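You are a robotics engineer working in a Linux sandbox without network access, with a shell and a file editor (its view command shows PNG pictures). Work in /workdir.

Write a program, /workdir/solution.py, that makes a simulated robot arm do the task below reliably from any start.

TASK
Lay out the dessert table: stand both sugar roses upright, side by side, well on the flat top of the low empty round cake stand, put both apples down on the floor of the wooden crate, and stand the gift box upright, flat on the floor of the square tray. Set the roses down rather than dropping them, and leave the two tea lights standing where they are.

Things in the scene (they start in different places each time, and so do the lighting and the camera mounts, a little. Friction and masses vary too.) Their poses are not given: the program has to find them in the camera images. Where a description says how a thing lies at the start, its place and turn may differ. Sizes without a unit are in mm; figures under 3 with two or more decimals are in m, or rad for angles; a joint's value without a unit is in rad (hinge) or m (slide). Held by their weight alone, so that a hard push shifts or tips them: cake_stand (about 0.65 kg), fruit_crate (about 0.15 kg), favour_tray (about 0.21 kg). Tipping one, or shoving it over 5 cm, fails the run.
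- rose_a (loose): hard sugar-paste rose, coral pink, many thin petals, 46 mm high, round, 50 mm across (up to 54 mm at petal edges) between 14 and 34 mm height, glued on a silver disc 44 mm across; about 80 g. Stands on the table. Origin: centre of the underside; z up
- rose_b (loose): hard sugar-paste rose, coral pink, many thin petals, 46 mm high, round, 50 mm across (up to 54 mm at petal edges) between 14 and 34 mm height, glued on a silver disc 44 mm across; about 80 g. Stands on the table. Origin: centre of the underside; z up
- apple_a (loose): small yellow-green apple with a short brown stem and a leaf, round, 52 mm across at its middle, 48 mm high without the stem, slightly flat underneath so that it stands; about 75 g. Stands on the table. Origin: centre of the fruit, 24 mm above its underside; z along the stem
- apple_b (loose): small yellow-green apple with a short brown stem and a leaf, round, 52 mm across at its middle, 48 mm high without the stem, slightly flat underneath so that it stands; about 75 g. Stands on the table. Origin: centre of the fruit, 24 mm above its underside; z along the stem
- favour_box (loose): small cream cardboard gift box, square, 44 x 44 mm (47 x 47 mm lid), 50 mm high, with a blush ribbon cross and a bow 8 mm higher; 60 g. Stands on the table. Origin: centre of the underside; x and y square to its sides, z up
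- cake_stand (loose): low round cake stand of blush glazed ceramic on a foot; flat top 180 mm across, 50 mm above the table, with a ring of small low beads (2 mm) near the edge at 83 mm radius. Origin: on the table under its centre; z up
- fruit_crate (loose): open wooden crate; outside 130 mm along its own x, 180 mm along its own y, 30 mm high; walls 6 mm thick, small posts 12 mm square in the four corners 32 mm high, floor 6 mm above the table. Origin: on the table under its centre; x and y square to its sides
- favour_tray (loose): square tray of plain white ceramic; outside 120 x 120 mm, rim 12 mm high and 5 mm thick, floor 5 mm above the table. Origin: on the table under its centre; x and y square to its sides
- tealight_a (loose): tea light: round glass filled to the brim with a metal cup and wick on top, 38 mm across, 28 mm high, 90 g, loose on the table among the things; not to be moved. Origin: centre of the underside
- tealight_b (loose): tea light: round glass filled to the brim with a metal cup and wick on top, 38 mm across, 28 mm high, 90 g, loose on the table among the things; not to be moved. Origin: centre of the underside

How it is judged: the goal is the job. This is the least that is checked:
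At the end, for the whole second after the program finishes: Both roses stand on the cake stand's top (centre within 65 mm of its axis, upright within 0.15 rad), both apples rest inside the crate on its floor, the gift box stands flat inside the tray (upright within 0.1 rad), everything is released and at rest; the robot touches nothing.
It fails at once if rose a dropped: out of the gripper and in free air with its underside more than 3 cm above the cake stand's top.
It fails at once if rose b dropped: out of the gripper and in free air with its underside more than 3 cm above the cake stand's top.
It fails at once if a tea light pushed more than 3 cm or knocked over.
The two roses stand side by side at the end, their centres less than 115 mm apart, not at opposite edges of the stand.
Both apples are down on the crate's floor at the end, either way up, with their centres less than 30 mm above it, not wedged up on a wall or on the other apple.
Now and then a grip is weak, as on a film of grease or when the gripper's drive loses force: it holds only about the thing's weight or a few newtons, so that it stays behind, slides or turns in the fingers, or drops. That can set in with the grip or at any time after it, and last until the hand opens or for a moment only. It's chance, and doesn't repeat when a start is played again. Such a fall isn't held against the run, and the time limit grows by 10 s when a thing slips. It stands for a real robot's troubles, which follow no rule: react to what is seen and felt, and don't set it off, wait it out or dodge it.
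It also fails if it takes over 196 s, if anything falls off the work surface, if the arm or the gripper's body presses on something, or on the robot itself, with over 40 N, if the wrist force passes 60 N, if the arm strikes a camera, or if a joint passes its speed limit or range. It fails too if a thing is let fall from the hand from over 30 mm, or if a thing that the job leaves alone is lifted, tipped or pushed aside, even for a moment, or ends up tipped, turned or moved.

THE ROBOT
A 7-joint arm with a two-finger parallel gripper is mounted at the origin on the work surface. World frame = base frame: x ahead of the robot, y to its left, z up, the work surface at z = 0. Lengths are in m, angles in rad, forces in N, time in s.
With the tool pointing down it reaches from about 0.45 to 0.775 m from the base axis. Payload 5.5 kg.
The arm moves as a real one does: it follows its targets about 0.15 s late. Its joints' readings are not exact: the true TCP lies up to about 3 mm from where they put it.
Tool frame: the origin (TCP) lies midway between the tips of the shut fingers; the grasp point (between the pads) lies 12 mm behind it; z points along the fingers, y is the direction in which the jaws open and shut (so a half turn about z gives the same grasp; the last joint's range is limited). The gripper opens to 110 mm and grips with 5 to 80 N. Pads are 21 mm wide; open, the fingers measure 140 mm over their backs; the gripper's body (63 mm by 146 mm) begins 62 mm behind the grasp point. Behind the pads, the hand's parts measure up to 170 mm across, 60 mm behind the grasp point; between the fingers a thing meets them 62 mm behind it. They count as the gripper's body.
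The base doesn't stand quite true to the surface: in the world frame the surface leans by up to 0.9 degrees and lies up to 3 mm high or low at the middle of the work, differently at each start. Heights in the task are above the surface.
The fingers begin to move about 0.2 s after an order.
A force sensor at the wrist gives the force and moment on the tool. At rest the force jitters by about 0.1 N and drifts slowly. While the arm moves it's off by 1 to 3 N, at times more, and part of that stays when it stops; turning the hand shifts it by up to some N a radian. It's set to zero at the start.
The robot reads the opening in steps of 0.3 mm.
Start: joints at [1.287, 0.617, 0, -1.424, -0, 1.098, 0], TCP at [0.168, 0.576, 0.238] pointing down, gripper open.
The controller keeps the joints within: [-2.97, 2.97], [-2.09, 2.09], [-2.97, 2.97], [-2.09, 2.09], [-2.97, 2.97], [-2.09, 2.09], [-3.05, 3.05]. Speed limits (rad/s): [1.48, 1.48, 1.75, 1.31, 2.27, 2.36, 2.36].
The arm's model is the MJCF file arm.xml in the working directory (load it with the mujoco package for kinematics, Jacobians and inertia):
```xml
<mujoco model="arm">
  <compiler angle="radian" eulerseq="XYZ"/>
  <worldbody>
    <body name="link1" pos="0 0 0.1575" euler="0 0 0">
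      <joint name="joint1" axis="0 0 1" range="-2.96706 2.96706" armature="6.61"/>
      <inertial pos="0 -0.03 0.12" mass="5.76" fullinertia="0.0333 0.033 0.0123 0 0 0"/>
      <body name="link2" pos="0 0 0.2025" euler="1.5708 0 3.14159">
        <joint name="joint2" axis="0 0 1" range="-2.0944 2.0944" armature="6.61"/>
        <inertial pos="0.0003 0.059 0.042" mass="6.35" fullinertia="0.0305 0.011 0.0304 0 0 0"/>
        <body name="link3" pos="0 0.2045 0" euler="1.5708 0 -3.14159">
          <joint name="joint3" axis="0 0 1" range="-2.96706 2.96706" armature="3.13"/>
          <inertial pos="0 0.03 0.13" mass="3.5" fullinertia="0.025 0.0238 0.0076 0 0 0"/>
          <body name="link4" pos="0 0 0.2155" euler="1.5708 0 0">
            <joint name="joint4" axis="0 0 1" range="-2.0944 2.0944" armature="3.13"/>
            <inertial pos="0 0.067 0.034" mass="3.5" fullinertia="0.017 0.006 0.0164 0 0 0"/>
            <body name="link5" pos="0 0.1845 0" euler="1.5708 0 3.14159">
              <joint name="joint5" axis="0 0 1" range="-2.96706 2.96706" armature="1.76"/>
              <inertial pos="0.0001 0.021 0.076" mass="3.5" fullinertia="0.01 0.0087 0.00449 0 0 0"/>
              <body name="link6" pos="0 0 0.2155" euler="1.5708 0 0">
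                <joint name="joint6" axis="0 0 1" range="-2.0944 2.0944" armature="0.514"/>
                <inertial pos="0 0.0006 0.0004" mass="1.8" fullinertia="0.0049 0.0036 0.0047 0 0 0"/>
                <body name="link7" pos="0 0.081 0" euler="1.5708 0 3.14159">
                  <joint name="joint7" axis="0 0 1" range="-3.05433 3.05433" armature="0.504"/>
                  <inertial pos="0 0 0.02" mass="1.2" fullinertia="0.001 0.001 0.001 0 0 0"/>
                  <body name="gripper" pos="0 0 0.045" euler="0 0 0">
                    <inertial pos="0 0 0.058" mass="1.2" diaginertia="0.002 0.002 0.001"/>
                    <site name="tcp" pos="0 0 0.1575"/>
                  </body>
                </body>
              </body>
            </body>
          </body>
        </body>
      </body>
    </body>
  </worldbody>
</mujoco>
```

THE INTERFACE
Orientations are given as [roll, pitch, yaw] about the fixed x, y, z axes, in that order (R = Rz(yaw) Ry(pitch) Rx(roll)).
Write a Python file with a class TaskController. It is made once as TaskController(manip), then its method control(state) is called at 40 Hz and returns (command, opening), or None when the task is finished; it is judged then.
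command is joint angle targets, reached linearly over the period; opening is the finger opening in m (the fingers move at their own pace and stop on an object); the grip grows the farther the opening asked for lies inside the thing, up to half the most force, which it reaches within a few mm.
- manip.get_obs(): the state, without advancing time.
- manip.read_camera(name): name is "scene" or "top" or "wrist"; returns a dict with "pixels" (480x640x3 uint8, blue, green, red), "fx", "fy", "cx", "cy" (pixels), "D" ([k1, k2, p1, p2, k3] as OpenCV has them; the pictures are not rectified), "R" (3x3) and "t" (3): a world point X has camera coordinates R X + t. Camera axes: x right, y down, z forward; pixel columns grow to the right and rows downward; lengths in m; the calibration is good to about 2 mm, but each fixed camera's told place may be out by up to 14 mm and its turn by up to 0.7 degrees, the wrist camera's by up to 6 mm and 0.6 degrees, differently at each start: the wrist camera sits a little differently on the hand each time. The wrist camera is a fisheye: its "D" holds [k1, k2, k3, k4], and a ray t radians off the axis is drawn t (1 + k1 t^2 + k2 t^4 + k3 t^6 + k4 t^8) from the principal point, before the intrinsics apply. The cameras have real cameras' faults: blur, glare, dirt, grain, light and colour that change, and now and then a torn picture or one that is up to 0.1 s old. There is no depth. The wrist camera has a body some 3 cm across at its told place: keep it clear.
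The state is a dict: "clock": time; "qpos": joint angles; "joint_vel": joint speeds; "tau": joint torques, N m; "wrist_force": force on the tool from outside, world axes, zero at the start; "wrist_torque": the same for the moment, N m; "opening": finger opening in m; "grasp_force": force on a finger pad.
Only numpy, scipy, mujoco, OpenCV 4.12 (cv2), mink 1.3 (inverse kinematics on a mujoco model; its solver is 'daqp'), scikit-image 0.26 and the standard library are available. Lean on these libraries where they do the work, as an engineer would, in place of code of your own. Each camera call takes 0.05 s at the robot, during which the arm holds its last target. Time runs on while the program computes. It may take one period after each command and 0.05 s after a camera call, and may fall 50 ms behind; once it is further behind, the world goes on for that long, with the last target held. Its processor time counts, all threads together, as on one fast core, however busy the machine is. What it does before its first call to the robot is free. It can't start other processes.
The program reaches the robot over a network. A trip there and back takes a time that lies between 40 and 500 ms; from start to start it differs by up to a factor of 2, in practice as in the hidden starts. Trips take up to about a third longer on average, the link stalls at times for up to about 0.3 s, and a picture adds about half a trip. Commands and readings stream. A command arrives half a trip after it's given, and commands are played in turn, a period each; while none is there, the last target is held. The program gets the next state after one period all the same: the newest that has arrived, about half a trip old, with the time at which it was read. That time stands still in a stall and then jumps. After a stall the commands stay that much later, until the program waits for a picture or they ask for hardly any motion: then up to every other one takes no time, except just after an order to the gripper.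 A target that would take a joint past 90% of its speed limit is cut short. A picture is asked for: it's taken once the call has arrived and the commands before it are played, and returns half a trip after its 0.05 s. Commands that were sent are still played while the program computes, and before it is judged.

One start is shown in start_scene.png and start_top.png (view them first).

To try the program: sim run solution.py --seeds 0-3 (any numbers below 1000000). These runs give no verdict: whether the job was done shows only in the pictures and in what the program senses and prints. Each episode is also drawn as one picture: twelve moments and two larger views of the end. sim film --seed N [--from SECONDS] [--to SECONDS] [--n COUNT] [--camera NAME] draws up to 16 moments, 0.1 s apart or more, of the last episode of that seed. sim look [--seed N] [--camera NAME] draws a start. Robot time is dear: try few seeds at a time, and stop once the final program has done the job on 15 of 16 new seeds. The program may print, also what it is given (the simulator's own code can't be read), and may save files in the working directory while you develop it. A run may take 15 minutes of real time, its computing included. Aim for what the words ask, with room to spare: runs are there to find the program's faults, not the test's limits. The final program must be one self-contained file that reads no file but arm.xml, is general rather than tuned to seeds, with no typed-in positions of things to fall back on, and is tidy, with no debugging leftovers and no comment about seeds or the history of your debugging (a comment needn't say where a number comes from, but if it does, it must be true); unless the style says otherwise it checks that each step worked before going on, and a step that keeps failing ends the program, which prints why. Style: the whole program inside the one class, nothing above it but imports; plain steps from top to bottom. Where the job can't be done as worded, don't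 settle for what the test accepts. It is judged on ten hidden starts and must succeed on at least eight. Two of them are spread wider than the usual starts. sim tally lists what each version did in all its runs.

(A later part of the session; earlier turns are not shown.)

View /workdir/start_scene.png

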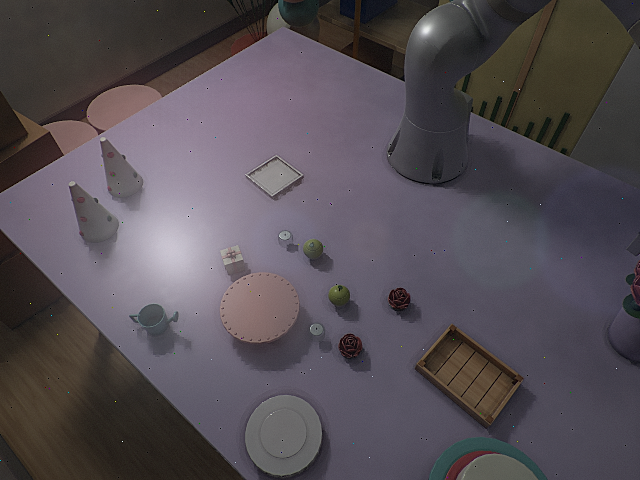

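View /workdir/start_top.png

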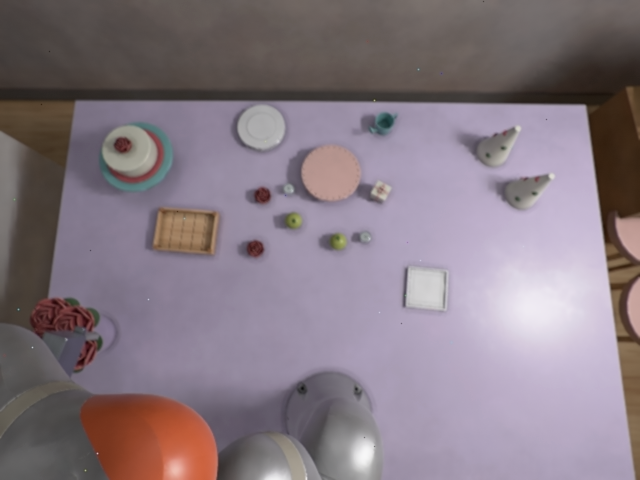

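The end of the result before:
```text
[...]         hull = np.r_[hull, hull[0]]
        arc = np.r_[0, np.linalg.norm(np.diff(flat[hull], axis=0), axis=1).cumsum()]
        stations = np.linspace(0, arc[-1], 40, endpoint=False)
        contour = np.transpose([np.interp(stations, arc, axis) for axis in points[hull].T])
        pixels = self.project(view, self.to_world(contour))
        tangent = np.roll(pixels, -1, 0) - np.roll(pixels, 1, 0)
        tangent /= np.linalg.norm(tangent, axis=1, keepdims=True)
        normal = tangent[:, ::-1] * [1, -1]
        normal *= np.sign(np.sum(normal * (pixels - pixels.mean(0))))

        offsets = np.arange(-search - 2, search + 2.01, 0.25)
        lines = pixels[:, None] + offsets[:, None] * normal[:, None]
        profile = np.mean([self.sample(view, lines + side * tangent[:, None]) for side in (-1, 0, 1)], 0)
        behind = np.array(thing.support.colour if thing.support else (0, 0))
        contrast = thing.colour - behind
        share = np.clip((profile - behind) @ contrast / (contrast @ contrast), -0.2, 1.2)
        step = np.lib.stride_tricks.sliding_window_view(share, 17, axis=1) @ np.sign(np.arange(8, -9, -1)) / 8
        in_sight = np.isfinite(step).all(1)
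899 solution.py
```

```bash
cd /workdir; PYTHONPATH=dev python - <<'EOF'
from ed import Ed
e=Ed()
e.between("    def set_fingers(","    def touch_down(",'''    def set_fingers(self, opening, speed):
        """Move the fingers gently, and wait until they have arrived or closed on something."""
        start = self.state["opening"]
        for step in np.linspace(start, opening, int(abs(opening - start) / speed / self.PERIOD) + 2):
            self.opening = step
            yield from self.tick()
        for _ in range(60):
            if abs(self.state["opening"] - opening) < 0.002 or (opening < start and self.state["grasp_force"] > 1):
                break
            yield from self.tick()
        yield from self.wait(0.35 if opening < start else 0.1)

''')
e.rep("""            for above[4] in np.linspace(0, choice.pose[4], 6)[1:]:
                joints = self.solve(above, joints)
""","""            for lean in np.linspace(0, choice.pose[4], 6)[1:]:
                above[4] = lean
                joints = self.solve(above, joints)
""")
e.rep("""        for tilt, trial.yaw in poses:
            trial.attitude = Rotation.from_euler("y", tilt).as_matrix()
""","""        for tilt, yaw in poses:
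            trial.yaw, trial.attitude = yaw, Rotation.from_euler("y", tilt).as_matrix()
""")
e.rep("yaw=trial.yaw,\n","yaw=yaw,\n")
e.rep("""        if "faint" in kind:
""","""        if "faint" in kind:     # of two middle views, the less washed out
""")
e.rep("        self.decor = np.zeros((0, 3))\n","        self.decor = np.zeros((0, 3))       # points on the ornaments round the work area\n")
e.rep("""        coloured = np.linalg.norm(""","""        # Whatever else stands round the work area is of unknown height, so it is taken to be tall.
        coloured = np.linalg.norm(""")
e.rep("""    def new_thing(self, kind, xy, yaw):
""","""    def new_thing(self, kind, xy, yaw):
        \"\"\"A thing as found. It is trusted while nothing can have moved it since it was seen or set down.\"\"\"
""")
e.rep("""        x, y, z = self.hand_at(self.target)[0]
        self.pose = np.array([x, y, z, -self.target[6], 0.0])
        yield from self.move([0.92 * x, 0.92 * y, z + 0.07, 0, 0])

        views = []
""","""        x, y, z = self.hand_at(self.target)[0]
        self.pose = np.array([x, y, z, -self.target[6], 0.0])
        yield from self.move([0.92 * x, 0.92 * y, z + 0.07, 0, 0])      # up and in, clear of the ornaments

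        # Find everything, and calibrate the camera's mount and the table's plane on it.
        views = []
""")
e.rep("""        loose = [thing for thing in self.things if hasattr(thing, "goal")]
""","""        # Deliver the things that have room round them first, then look at them all once more.
        loose = [thing for thing in self.things if hasattr(thing, "goal")]
""")
e.rep("""        if gripped and not placed:
""","""        if gripped and not placed:          # its twin may have been bumped, or be in the way
""")
e.rep("        self.weakened = False\n        self.steps = self.lay_table()\n","        self.weakened = False\n")
e.rep("""np.arange(-0.72, 0.72, self.CELL)))
""","""np.arange(-0.72, 0.72, self.CELL)))
        self.steps = self.lay_table()
""")
e.rep("from types import SimpleNamespace\n","")
e.s="from types import SimpleNamespace\n\n"+e.s
e.save()
EOF
python -m pyflakes solution.py 2>/dev/null; python -c "import solution; solution.TaskController(None)"; time sim run solution.py --seeds 100-107 | tee dev/f1.txt
```

```text
seed 100: ran (119.52 s, 4.51 s of it while the program computed)
  peaks (forces smoothed over 0.04 s; joint_speed as a share of its limit): {'wrist_N': 21.0, 'joint_speed': 0.76}
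  printed:
    36 s: apple upright, 38 mm from the middle of the crate
    52 s: apple upright, 37 mm from the middle of the crate
    69 s: box upright, 1 mm from the middle of the tray
    89 s: rose upright, 34 mm from the middle of the stand
    109 s: rose upright, 36 mm from the middle of the stand
    The table is laid.
seed 101: ran (122.7 s, 4.22 s of it while the program computed)
  peaks (forces smoothed over 0.04 s; joint_speed as a share of its limit): {'wrist_N': 15.01, 'joint_speed': 0.75}
  printed:
    38 s: apple upright, 37 mm from the middle of the crate
    56 s: apple upright, 38 mm from the middle of the crate
    75 s: box upright, 1 mm from the middle of the tray
    92 s: rose upright, 35 mm from the middle of the stand
    112 s: rose upright, 34 mm from the middle of the stand
    The table is laid.
seed 102: ran (129.47 s, 6.97 s of it while the program computed)
  peaks (forces smoothed over 0.04 s; joint_speed as a share of its limit): {'wrist_N': 14.92, 'joint_speed': 0.76}
  printed:
    35 s: apple upright, 36 mm from the middle of the crate
    50 s: apple upright, 39 mm from the middle of the crate
    No firm grip on the box.
    72 s: box upright, 0 mm from the middle of the tray
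    90 s: rose upright, 34 mm from the middle of the stand
    114 s: rose upright, 33 mm from the middle of the stand
    The table is laid.
seed 103: ran (131.37 s, 4.04 s of it while the program computed)
  peaks (forces smoothed over 0.04 s; joint_speed as a share of its limit): {'wrist_N': 13.44, 'joint_speed': 0.77}
  printed:
    No firm grip on the apple.
    41 s: apple upright, 37 mm from the middle of the crate
    60 s: apple upright, 38 mm from the middle of the crate
    83 s: box upright, 0 mm from the middle of the tray
    102 s: rose upright, 35 mm from the middle of the stand
    122 s: rose upright, 34 mm from the middle of the stand
    The table is laid.
seed 104: ran (120.91 s, 4.19 s of it while the program computed)
  peaks (forces smoothed over 0.04 s; joint_speed as a share of its limit): {'wrist_N': 17.84, 'joint_speed': 0.74}
  printed:
    38 s: apple upright, 37 mm from the middle of the crate
    56 s: apple upright, 38 mm from the middle of the crate
    76 s: box upright, 0 mm from the middle of the tray
    93 s: rose upright, 35 mm from the middle of the stand
    110 s: rose upright, 35 mm from the middle of the stand
    The table is laid.
seed 105: ran (114.81 s, 4.62 s of it while the program computed)
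  peaks (forces smoothed over 0.04 s; joint_speed as a share of its limit): {'wrist_N': 21.66, 'joint_speed': 0.72}
  printed:
    33 s: apple upright, 37 mm from the middle of the crate
    53 s: apple upright, 39 mm from the middle of the crate
    72 s: box upright, 0 mm from the middle of the tray
    90 s: rose upright, 35 mm from the middle of the stand
    105 s: rose upright, 35 mm from the middle of the stand
    The table is laid.
seed 106: ran (121.87 s, 4.58 s of it while the program computed)
  peaks (forces smoothed over 0.04 s; joint_speed as a share of its limit): {'wrist_N': 19.37, 'joint_speed': 0.76}
  printed:
    37 s: apple upright, 36 mm from the middle of the crate
    53 s: apple upright, 37 mm from the middle of the crate
    No firm grip on the box.
    74 s: box upright, 1 mm from the middle of the tray
    92 s: rose upright, 34 mm from the middle of the stand
    No firm grip on the rose.
    108 s: rose upright, 36 mm from the middle of the stand
    The table is laid.
seed 107: ran (120.95 s, 4.34 s of it while the program computed)
  peaks (forces smoothed over 0.04 s; joint_speed as a share of its limit): {'wrist_N': 15.18, 'joint_speed': 0.76}
  printed:
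    36 s: apple upright, 38 mm from the middle of the crate
    53 s: apple upright, 38 mm from the middle of the crate
    73 s: box upright, 0 mm from the middle of the tray
    89 s: rose upright, 35 mm from the middle of the stand
    109 s: rose upright, 33 mm from the middle of the stand
    The table is laid.
seed 100 drawn, picture: /workdir/pics/film_48_100.png
seed 101 drawn, picture: /workdir/pics/film_48_101.png
seed 102 drawn, picture: /workdir/pics/film_48_102.png
seed 103 drawn, picture: /workdir/pics/film_48_103.png
seed 104 drawn, picture: /workdir/pics/film_48_104.png
seed 105 drawn, picture: /workdir/pics/film_48_105.png
seed 106 drawn, picture: /workdir/pics/film_48_106.png
seed 107 drawn, picture: /workdir/pics/film_48_107.png
8 run

real	8m52.454s
user	0m0.057s
sys	0m0.017s
```

```bash
cd /workdir; time sim run solution.py --seeds 108-115 | tee dev/f2.txt; cat > dev/mont.py <<'EOF'
import cv2,re,sys,numpy as np
T=[]
for s,p in re.findall(r'seed (\d+) drawn, picture: (\S+)',open(sys.argv[1]).read()):
    I=cv2.imread(p); up=lambda a:cv2.resize(a,(480,360),interpolation=cv2.INTER_CUBIC)
    t=np.hstack([up(I[40:200,40:253]),up(I[490:650,940:1153])]); cv2.putText(t,s,(5,25),0,.8,(0,255,255),2); T.append(t)
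while len(T)%2: T.append(T[0]*0)
cv2.imwrite(sys.argv[2],np.vstack([np.hstack(T[i:i+2]) for i in range(0,len(T),2)]))
EOF
python dev/mont.py dev/f1.txt dev/m1.png; python dev/mont.py dev/f2.txt dev/m2.png
```

View /workdir/dev/m1.png

View /workdir/dev/m2.png

```text
seed 108: ran (107.47 s, 4.53 s of it while the program computed)
  peaks (forces smoothed over 0.04 s; joint_speed as a share of its limit): {'wrist_N': 14.29, 'joint_speed': 0.74}
  printed:
    33 s: apple upright, 38 mm from the middle of the crate
    48 s: apple upright, 38 mm from the middle of the crate
    64 s: box upright, 1 mm from the middle of the tray
    82 s: rose upright, 35 mm from the middle of the stand
    97 s: rose upright, 34 mm from the middle of the stand
    The table is laid.
seed 109: ran (119.92 s, 5.36 s of it while the program computed)
  peaks (forces smoothed over 0.04 s; joint_speed as a share of its limit): {'wrist_N': 14.09, 'joint_speed': 0.76}
  printed:
    39 s: apple upright, 39 mm from the middle of the crate
    54 s: apple upright, 37 mm from the middle of the crate
    74 s: box upright, 1 mm from the middle of the tray
    94 s: rose upright, 36 mm from the middle of the stand
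    111 s: rose upright, 35 mm from the middle of the stand
    The table is laid.
seed 110: ran (111.53 s, 4.32 s of it while the program computed)
  peaks (forces smoothed over 0.04 s; joint_speed as a share of its limit): {'wrist_N': 14.87, 'joint_speed': 0.75}
  printed:
    35 s: apple upright, 38 mm from the middle of the crate
    50 s: apple upright, 37 mm from the middle of the crate
    No firm grip on the box.
    69 s: box upright, 1 mm from the middle of the tray
    85 s: rose upright, 35 mm from the middle of the stand
    102 s: rose upright, 35 mm from the middle of the stand
    The table is laid.
seed 111: ran (117.92 s, 4.53 s of it while the program computed)
  peaks (forces smoothed over 0.04 s; joint_speed as a share of its limit): {'wrist_N': 21.03, 'joint_speed': 0.75}
  printed:
    40 s: apple upright, 40 mm from the middle of the crate
    59 s: apple upright, 38 mm from the middle of the crate
    76 s: box upright, 0 mm from the middle of the tray
    91 s: rose upright, 34 mm from the middle of the stand
    109 s: rose upright, 36 mm from the middle of the stand
    The table is laid.
seed 112: ran (118.5 s, 3.94 s of it while the program computed)
  peaks (forces smoothed over 0.04 s; joint_speed as a share of its limit): {'wrist_N': 16.64, 'joint_speed': 0.75}
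  printed:
    No firm grip on the apple.
    36 s: apple upright, 38 mm from the middle of the crate
    51 s: apple upright, 38 mm from the middle of the crate
    71 s: box upright, 1 mm from the middle of the tray
    88 s: rose upright, 35 mm from the middle of the stand
    107 s: rose upright, 35 mm from the middle of the stand
    The table is laid.
seed 113: ran (121.45 s, 4.6 s of it while the program computed)
  peaks (forces smoothed over 0.04 s; joint_speed as a share of its limit): {'wrist_N': 22.39, 'joint_speed': 0.75}
  printed:
    No firm grip on the apple.
    36 s: apple upright, 39 mm from the middle of the crate
    51 s: apple upright, 37 mm from the middle of the crate
    73 s: box upright, 2 mm from the middle of the tray
    91 s: rose upright, 34 mm from the middle of the stand
    No firm grip on the rose.
    110 s: rose upright, 37 mm from the middle of the stand
    The table is laid.
seed 114: ran (124.5 s, 4.39 s of it while the program computed)
  peaks (forces smoothed over 0.04 s; joint_speed as a share of its limit): {'wrist_N': 18.84, 'joint_speed': 0.75}
  printed:
    35 s: apple upright, 38 mm from the middle of the crate
    52 s: apple upright, 38 mm from the middle of the crate
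    72 s: box upright, 0 mm from the middle of the tray
    92 s: rose upright, 35 mm from the middle of the stand
    No firm grip on the rose.
    113 s: rose upright, 35 mm from the middle of the stand
    The table is laid.
seed 115: ran (115.27 s, 4.22 s of it while the program computed)
  peaks (forces smoothed over 0.04 s; joint_speed as a share of its limit): {'wrist_N': 22.01, 'joint_speed': 0.75}
  printed:
    37 s: apple upright, 37 mm from the middle of the crate
    53 s: apple upright, 38 mm from the middle of the crate
    73 s: box upright, 1 mm from the middle of the tray
    88 s: rose upright, 35 mm from the middle of the stand
    105 s: rose upright, 35 mm from the middle of the stand
    The table is laid.
seed 108 drawn, picture: /workdir/pics/film_56_108.png
seed 109 drawn, picture: /workdir/pics/film_56_109.png
seed 110 drawn, picture: /workdir/pics/film_56_110.png
seed 111 drawn, picture: /workdir/pics/film_56_111.png
seed 112 drawn, picture: /workdir/pics/film_56_112.png
seed 113 drawn, picture: /workdir/pics/film_56_113.png
seed 114 drawn, picture: /workdir/pics/film_56_114.png
seed 115 drawn, picture: /workdir/pics/film_56_115.png
8 run

real	10m12.362s
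user	0m0.063s
sys	0m0.021s
```

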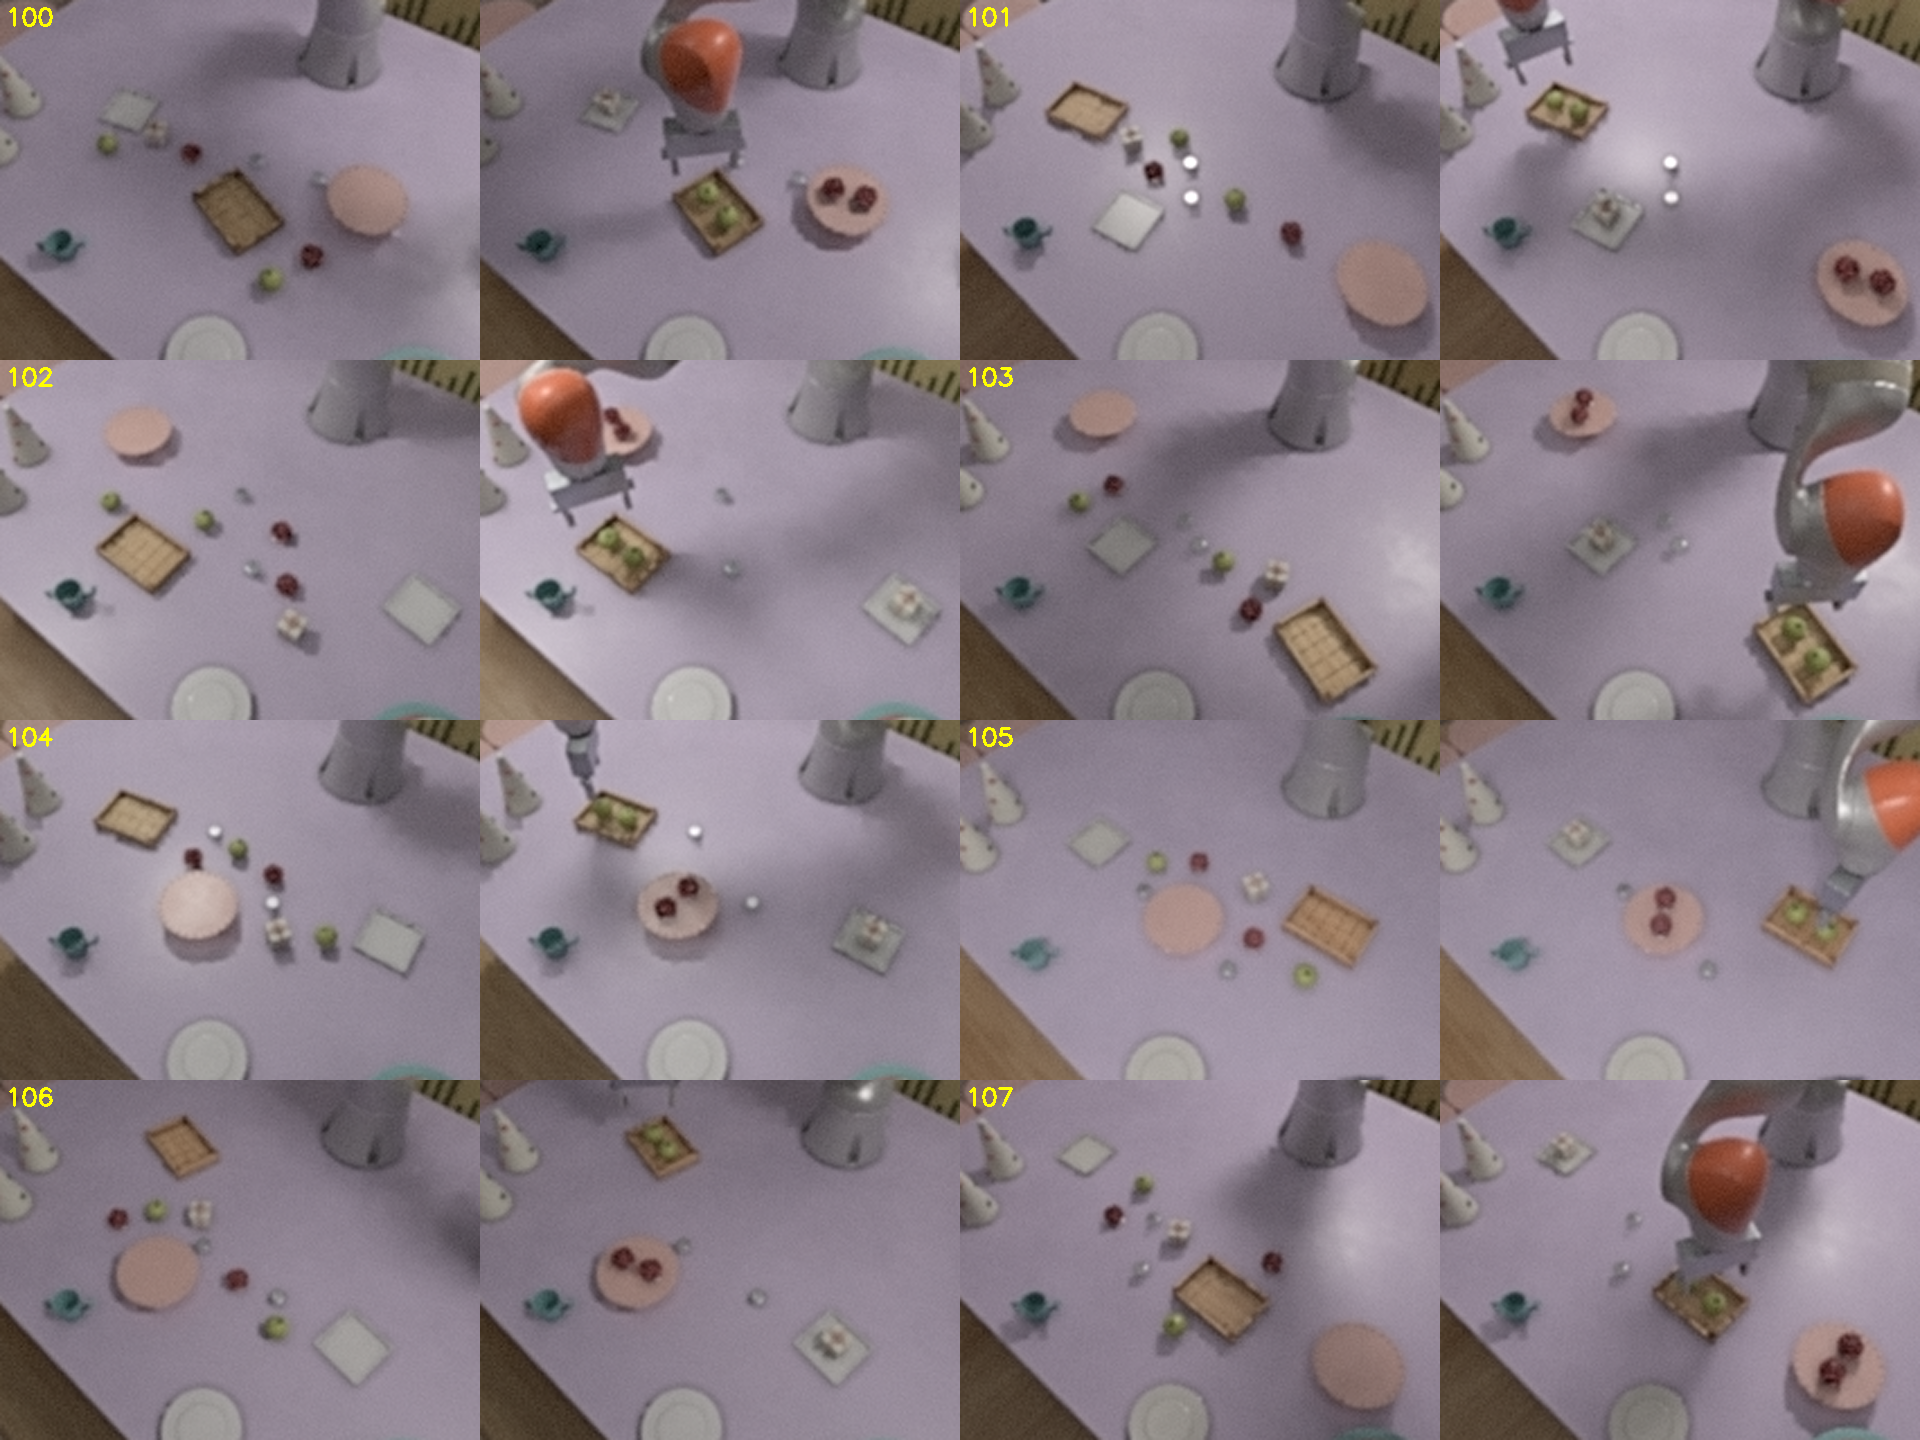

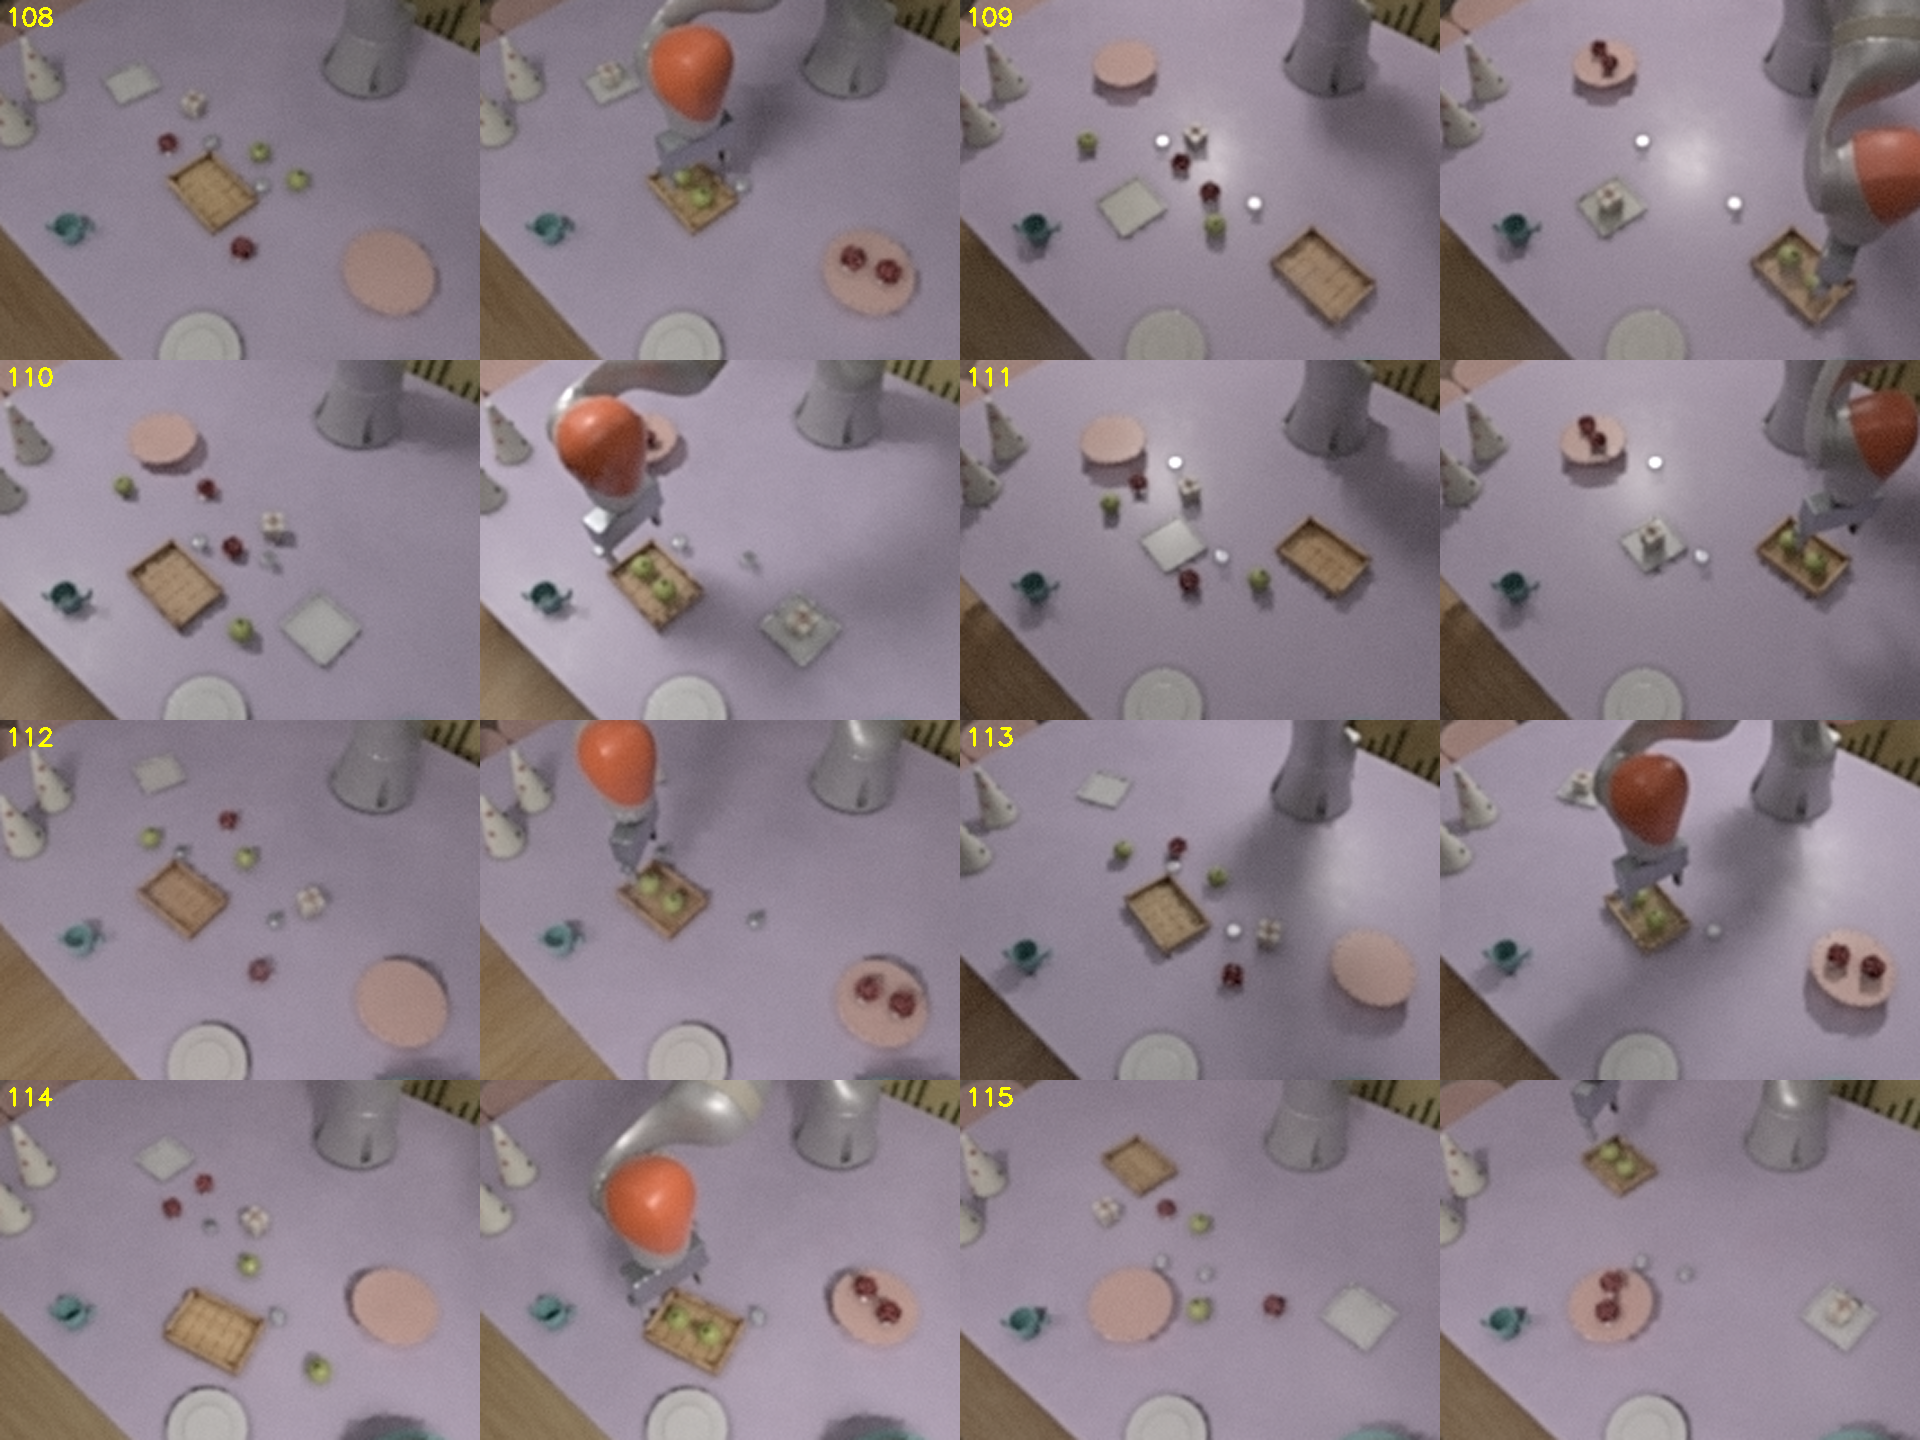

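```bash
cd /workdir && sim tally | tail -40; echo; ls -l solution.py; wc -l solution.py; grep -nE '^[^ #]' solution.py; grep -niE 'seed|debug|imwrite|open\(' solution.py
```

```text
versions 1-5: 10 runs
version 6, dev/dbg.py: 1 runs, on seeds 5; peak wrist force 3 N, highest fall 0 mm, largest shift of a thing to be left alone 0 mm
version 7, dev/dbg.py: 1 runs, on seeds 5; peak wrist force 12 N, highest fall 0 mm, largest shift of a thing to be left alone 0 mm
version 8, dev/dbg.py: 4 runs, on seeds 0-3; peak wrist force 36 N, highest fall 0 mm, largest shift of a thing to be left alone 0 mm
version 9, dev/dbg.py: 4 runs, on seeds 0-3; peak wrist force 27 N, highest fall 0 mm, largest shift of a thing to be left alone 0 mm
version 10, dev/dbg.py: 8 runs, on seeds 20-27; peak wrist force 69 N, highest fall 18 mm, largest shift of a thing to be left alone 0 mm
version 11, dev/dbg.py: 4 runs, on seeds 2,21,23,26; peak wrist force 7 N, highest fall 0 mm, largest shift of a thing to be left alone 0 mm
version 12, dev/dbg.py: 4 runs, on seeds 21,23,26,28; peak wrist force 29 N, highest fall 0 mm, largest shift of a thing to be left alone 0 mm
version 13, dev/dbg31.py: 1 runs, on seeds 31; peak wrist force 62 N, highest fall 23 mm, largest shift of a thing to be left alone 0 mm
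version 14, dev/dbg30.py: 1 runs, on seeds 30; peak wrist force 43 N, highest fall 36 mm, largest shift of a thing to be left alone 0 mm
version 15, dev/dbg28.py: 1 runs, on seeds 28; peak wrist force 18 N, highest fall 61 mm, largest shift of a thing to be left alone 0 mm
version 16, dev/dbg29.py: 1 runs, on seeds 29; peak wrist force 14 N, highest fall 54 mm, largest shift of a thing to be left alone 0 mm
version 17, solution.py as it stands: 16 runs, on seeds 100-115; peak wrist force 22 N, highest fall 0 mm, largest shift of a thing to be left alone 0 mm

-rw-r--r-- 1 agent agent 50902 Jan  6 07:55 solution.py
911 solution.py
1:from types import SimpleNamespace
3:import cv2
4:import mink
5:import mujoco
6:import numpy as np
7:from scipy.interpolate import CubicSpline
8:from scipy.optimize import least_squares
9:from scipy.spatial import cKDTree
10:from scipy.spatial.transform import Rotation
13:class TaskController:
```

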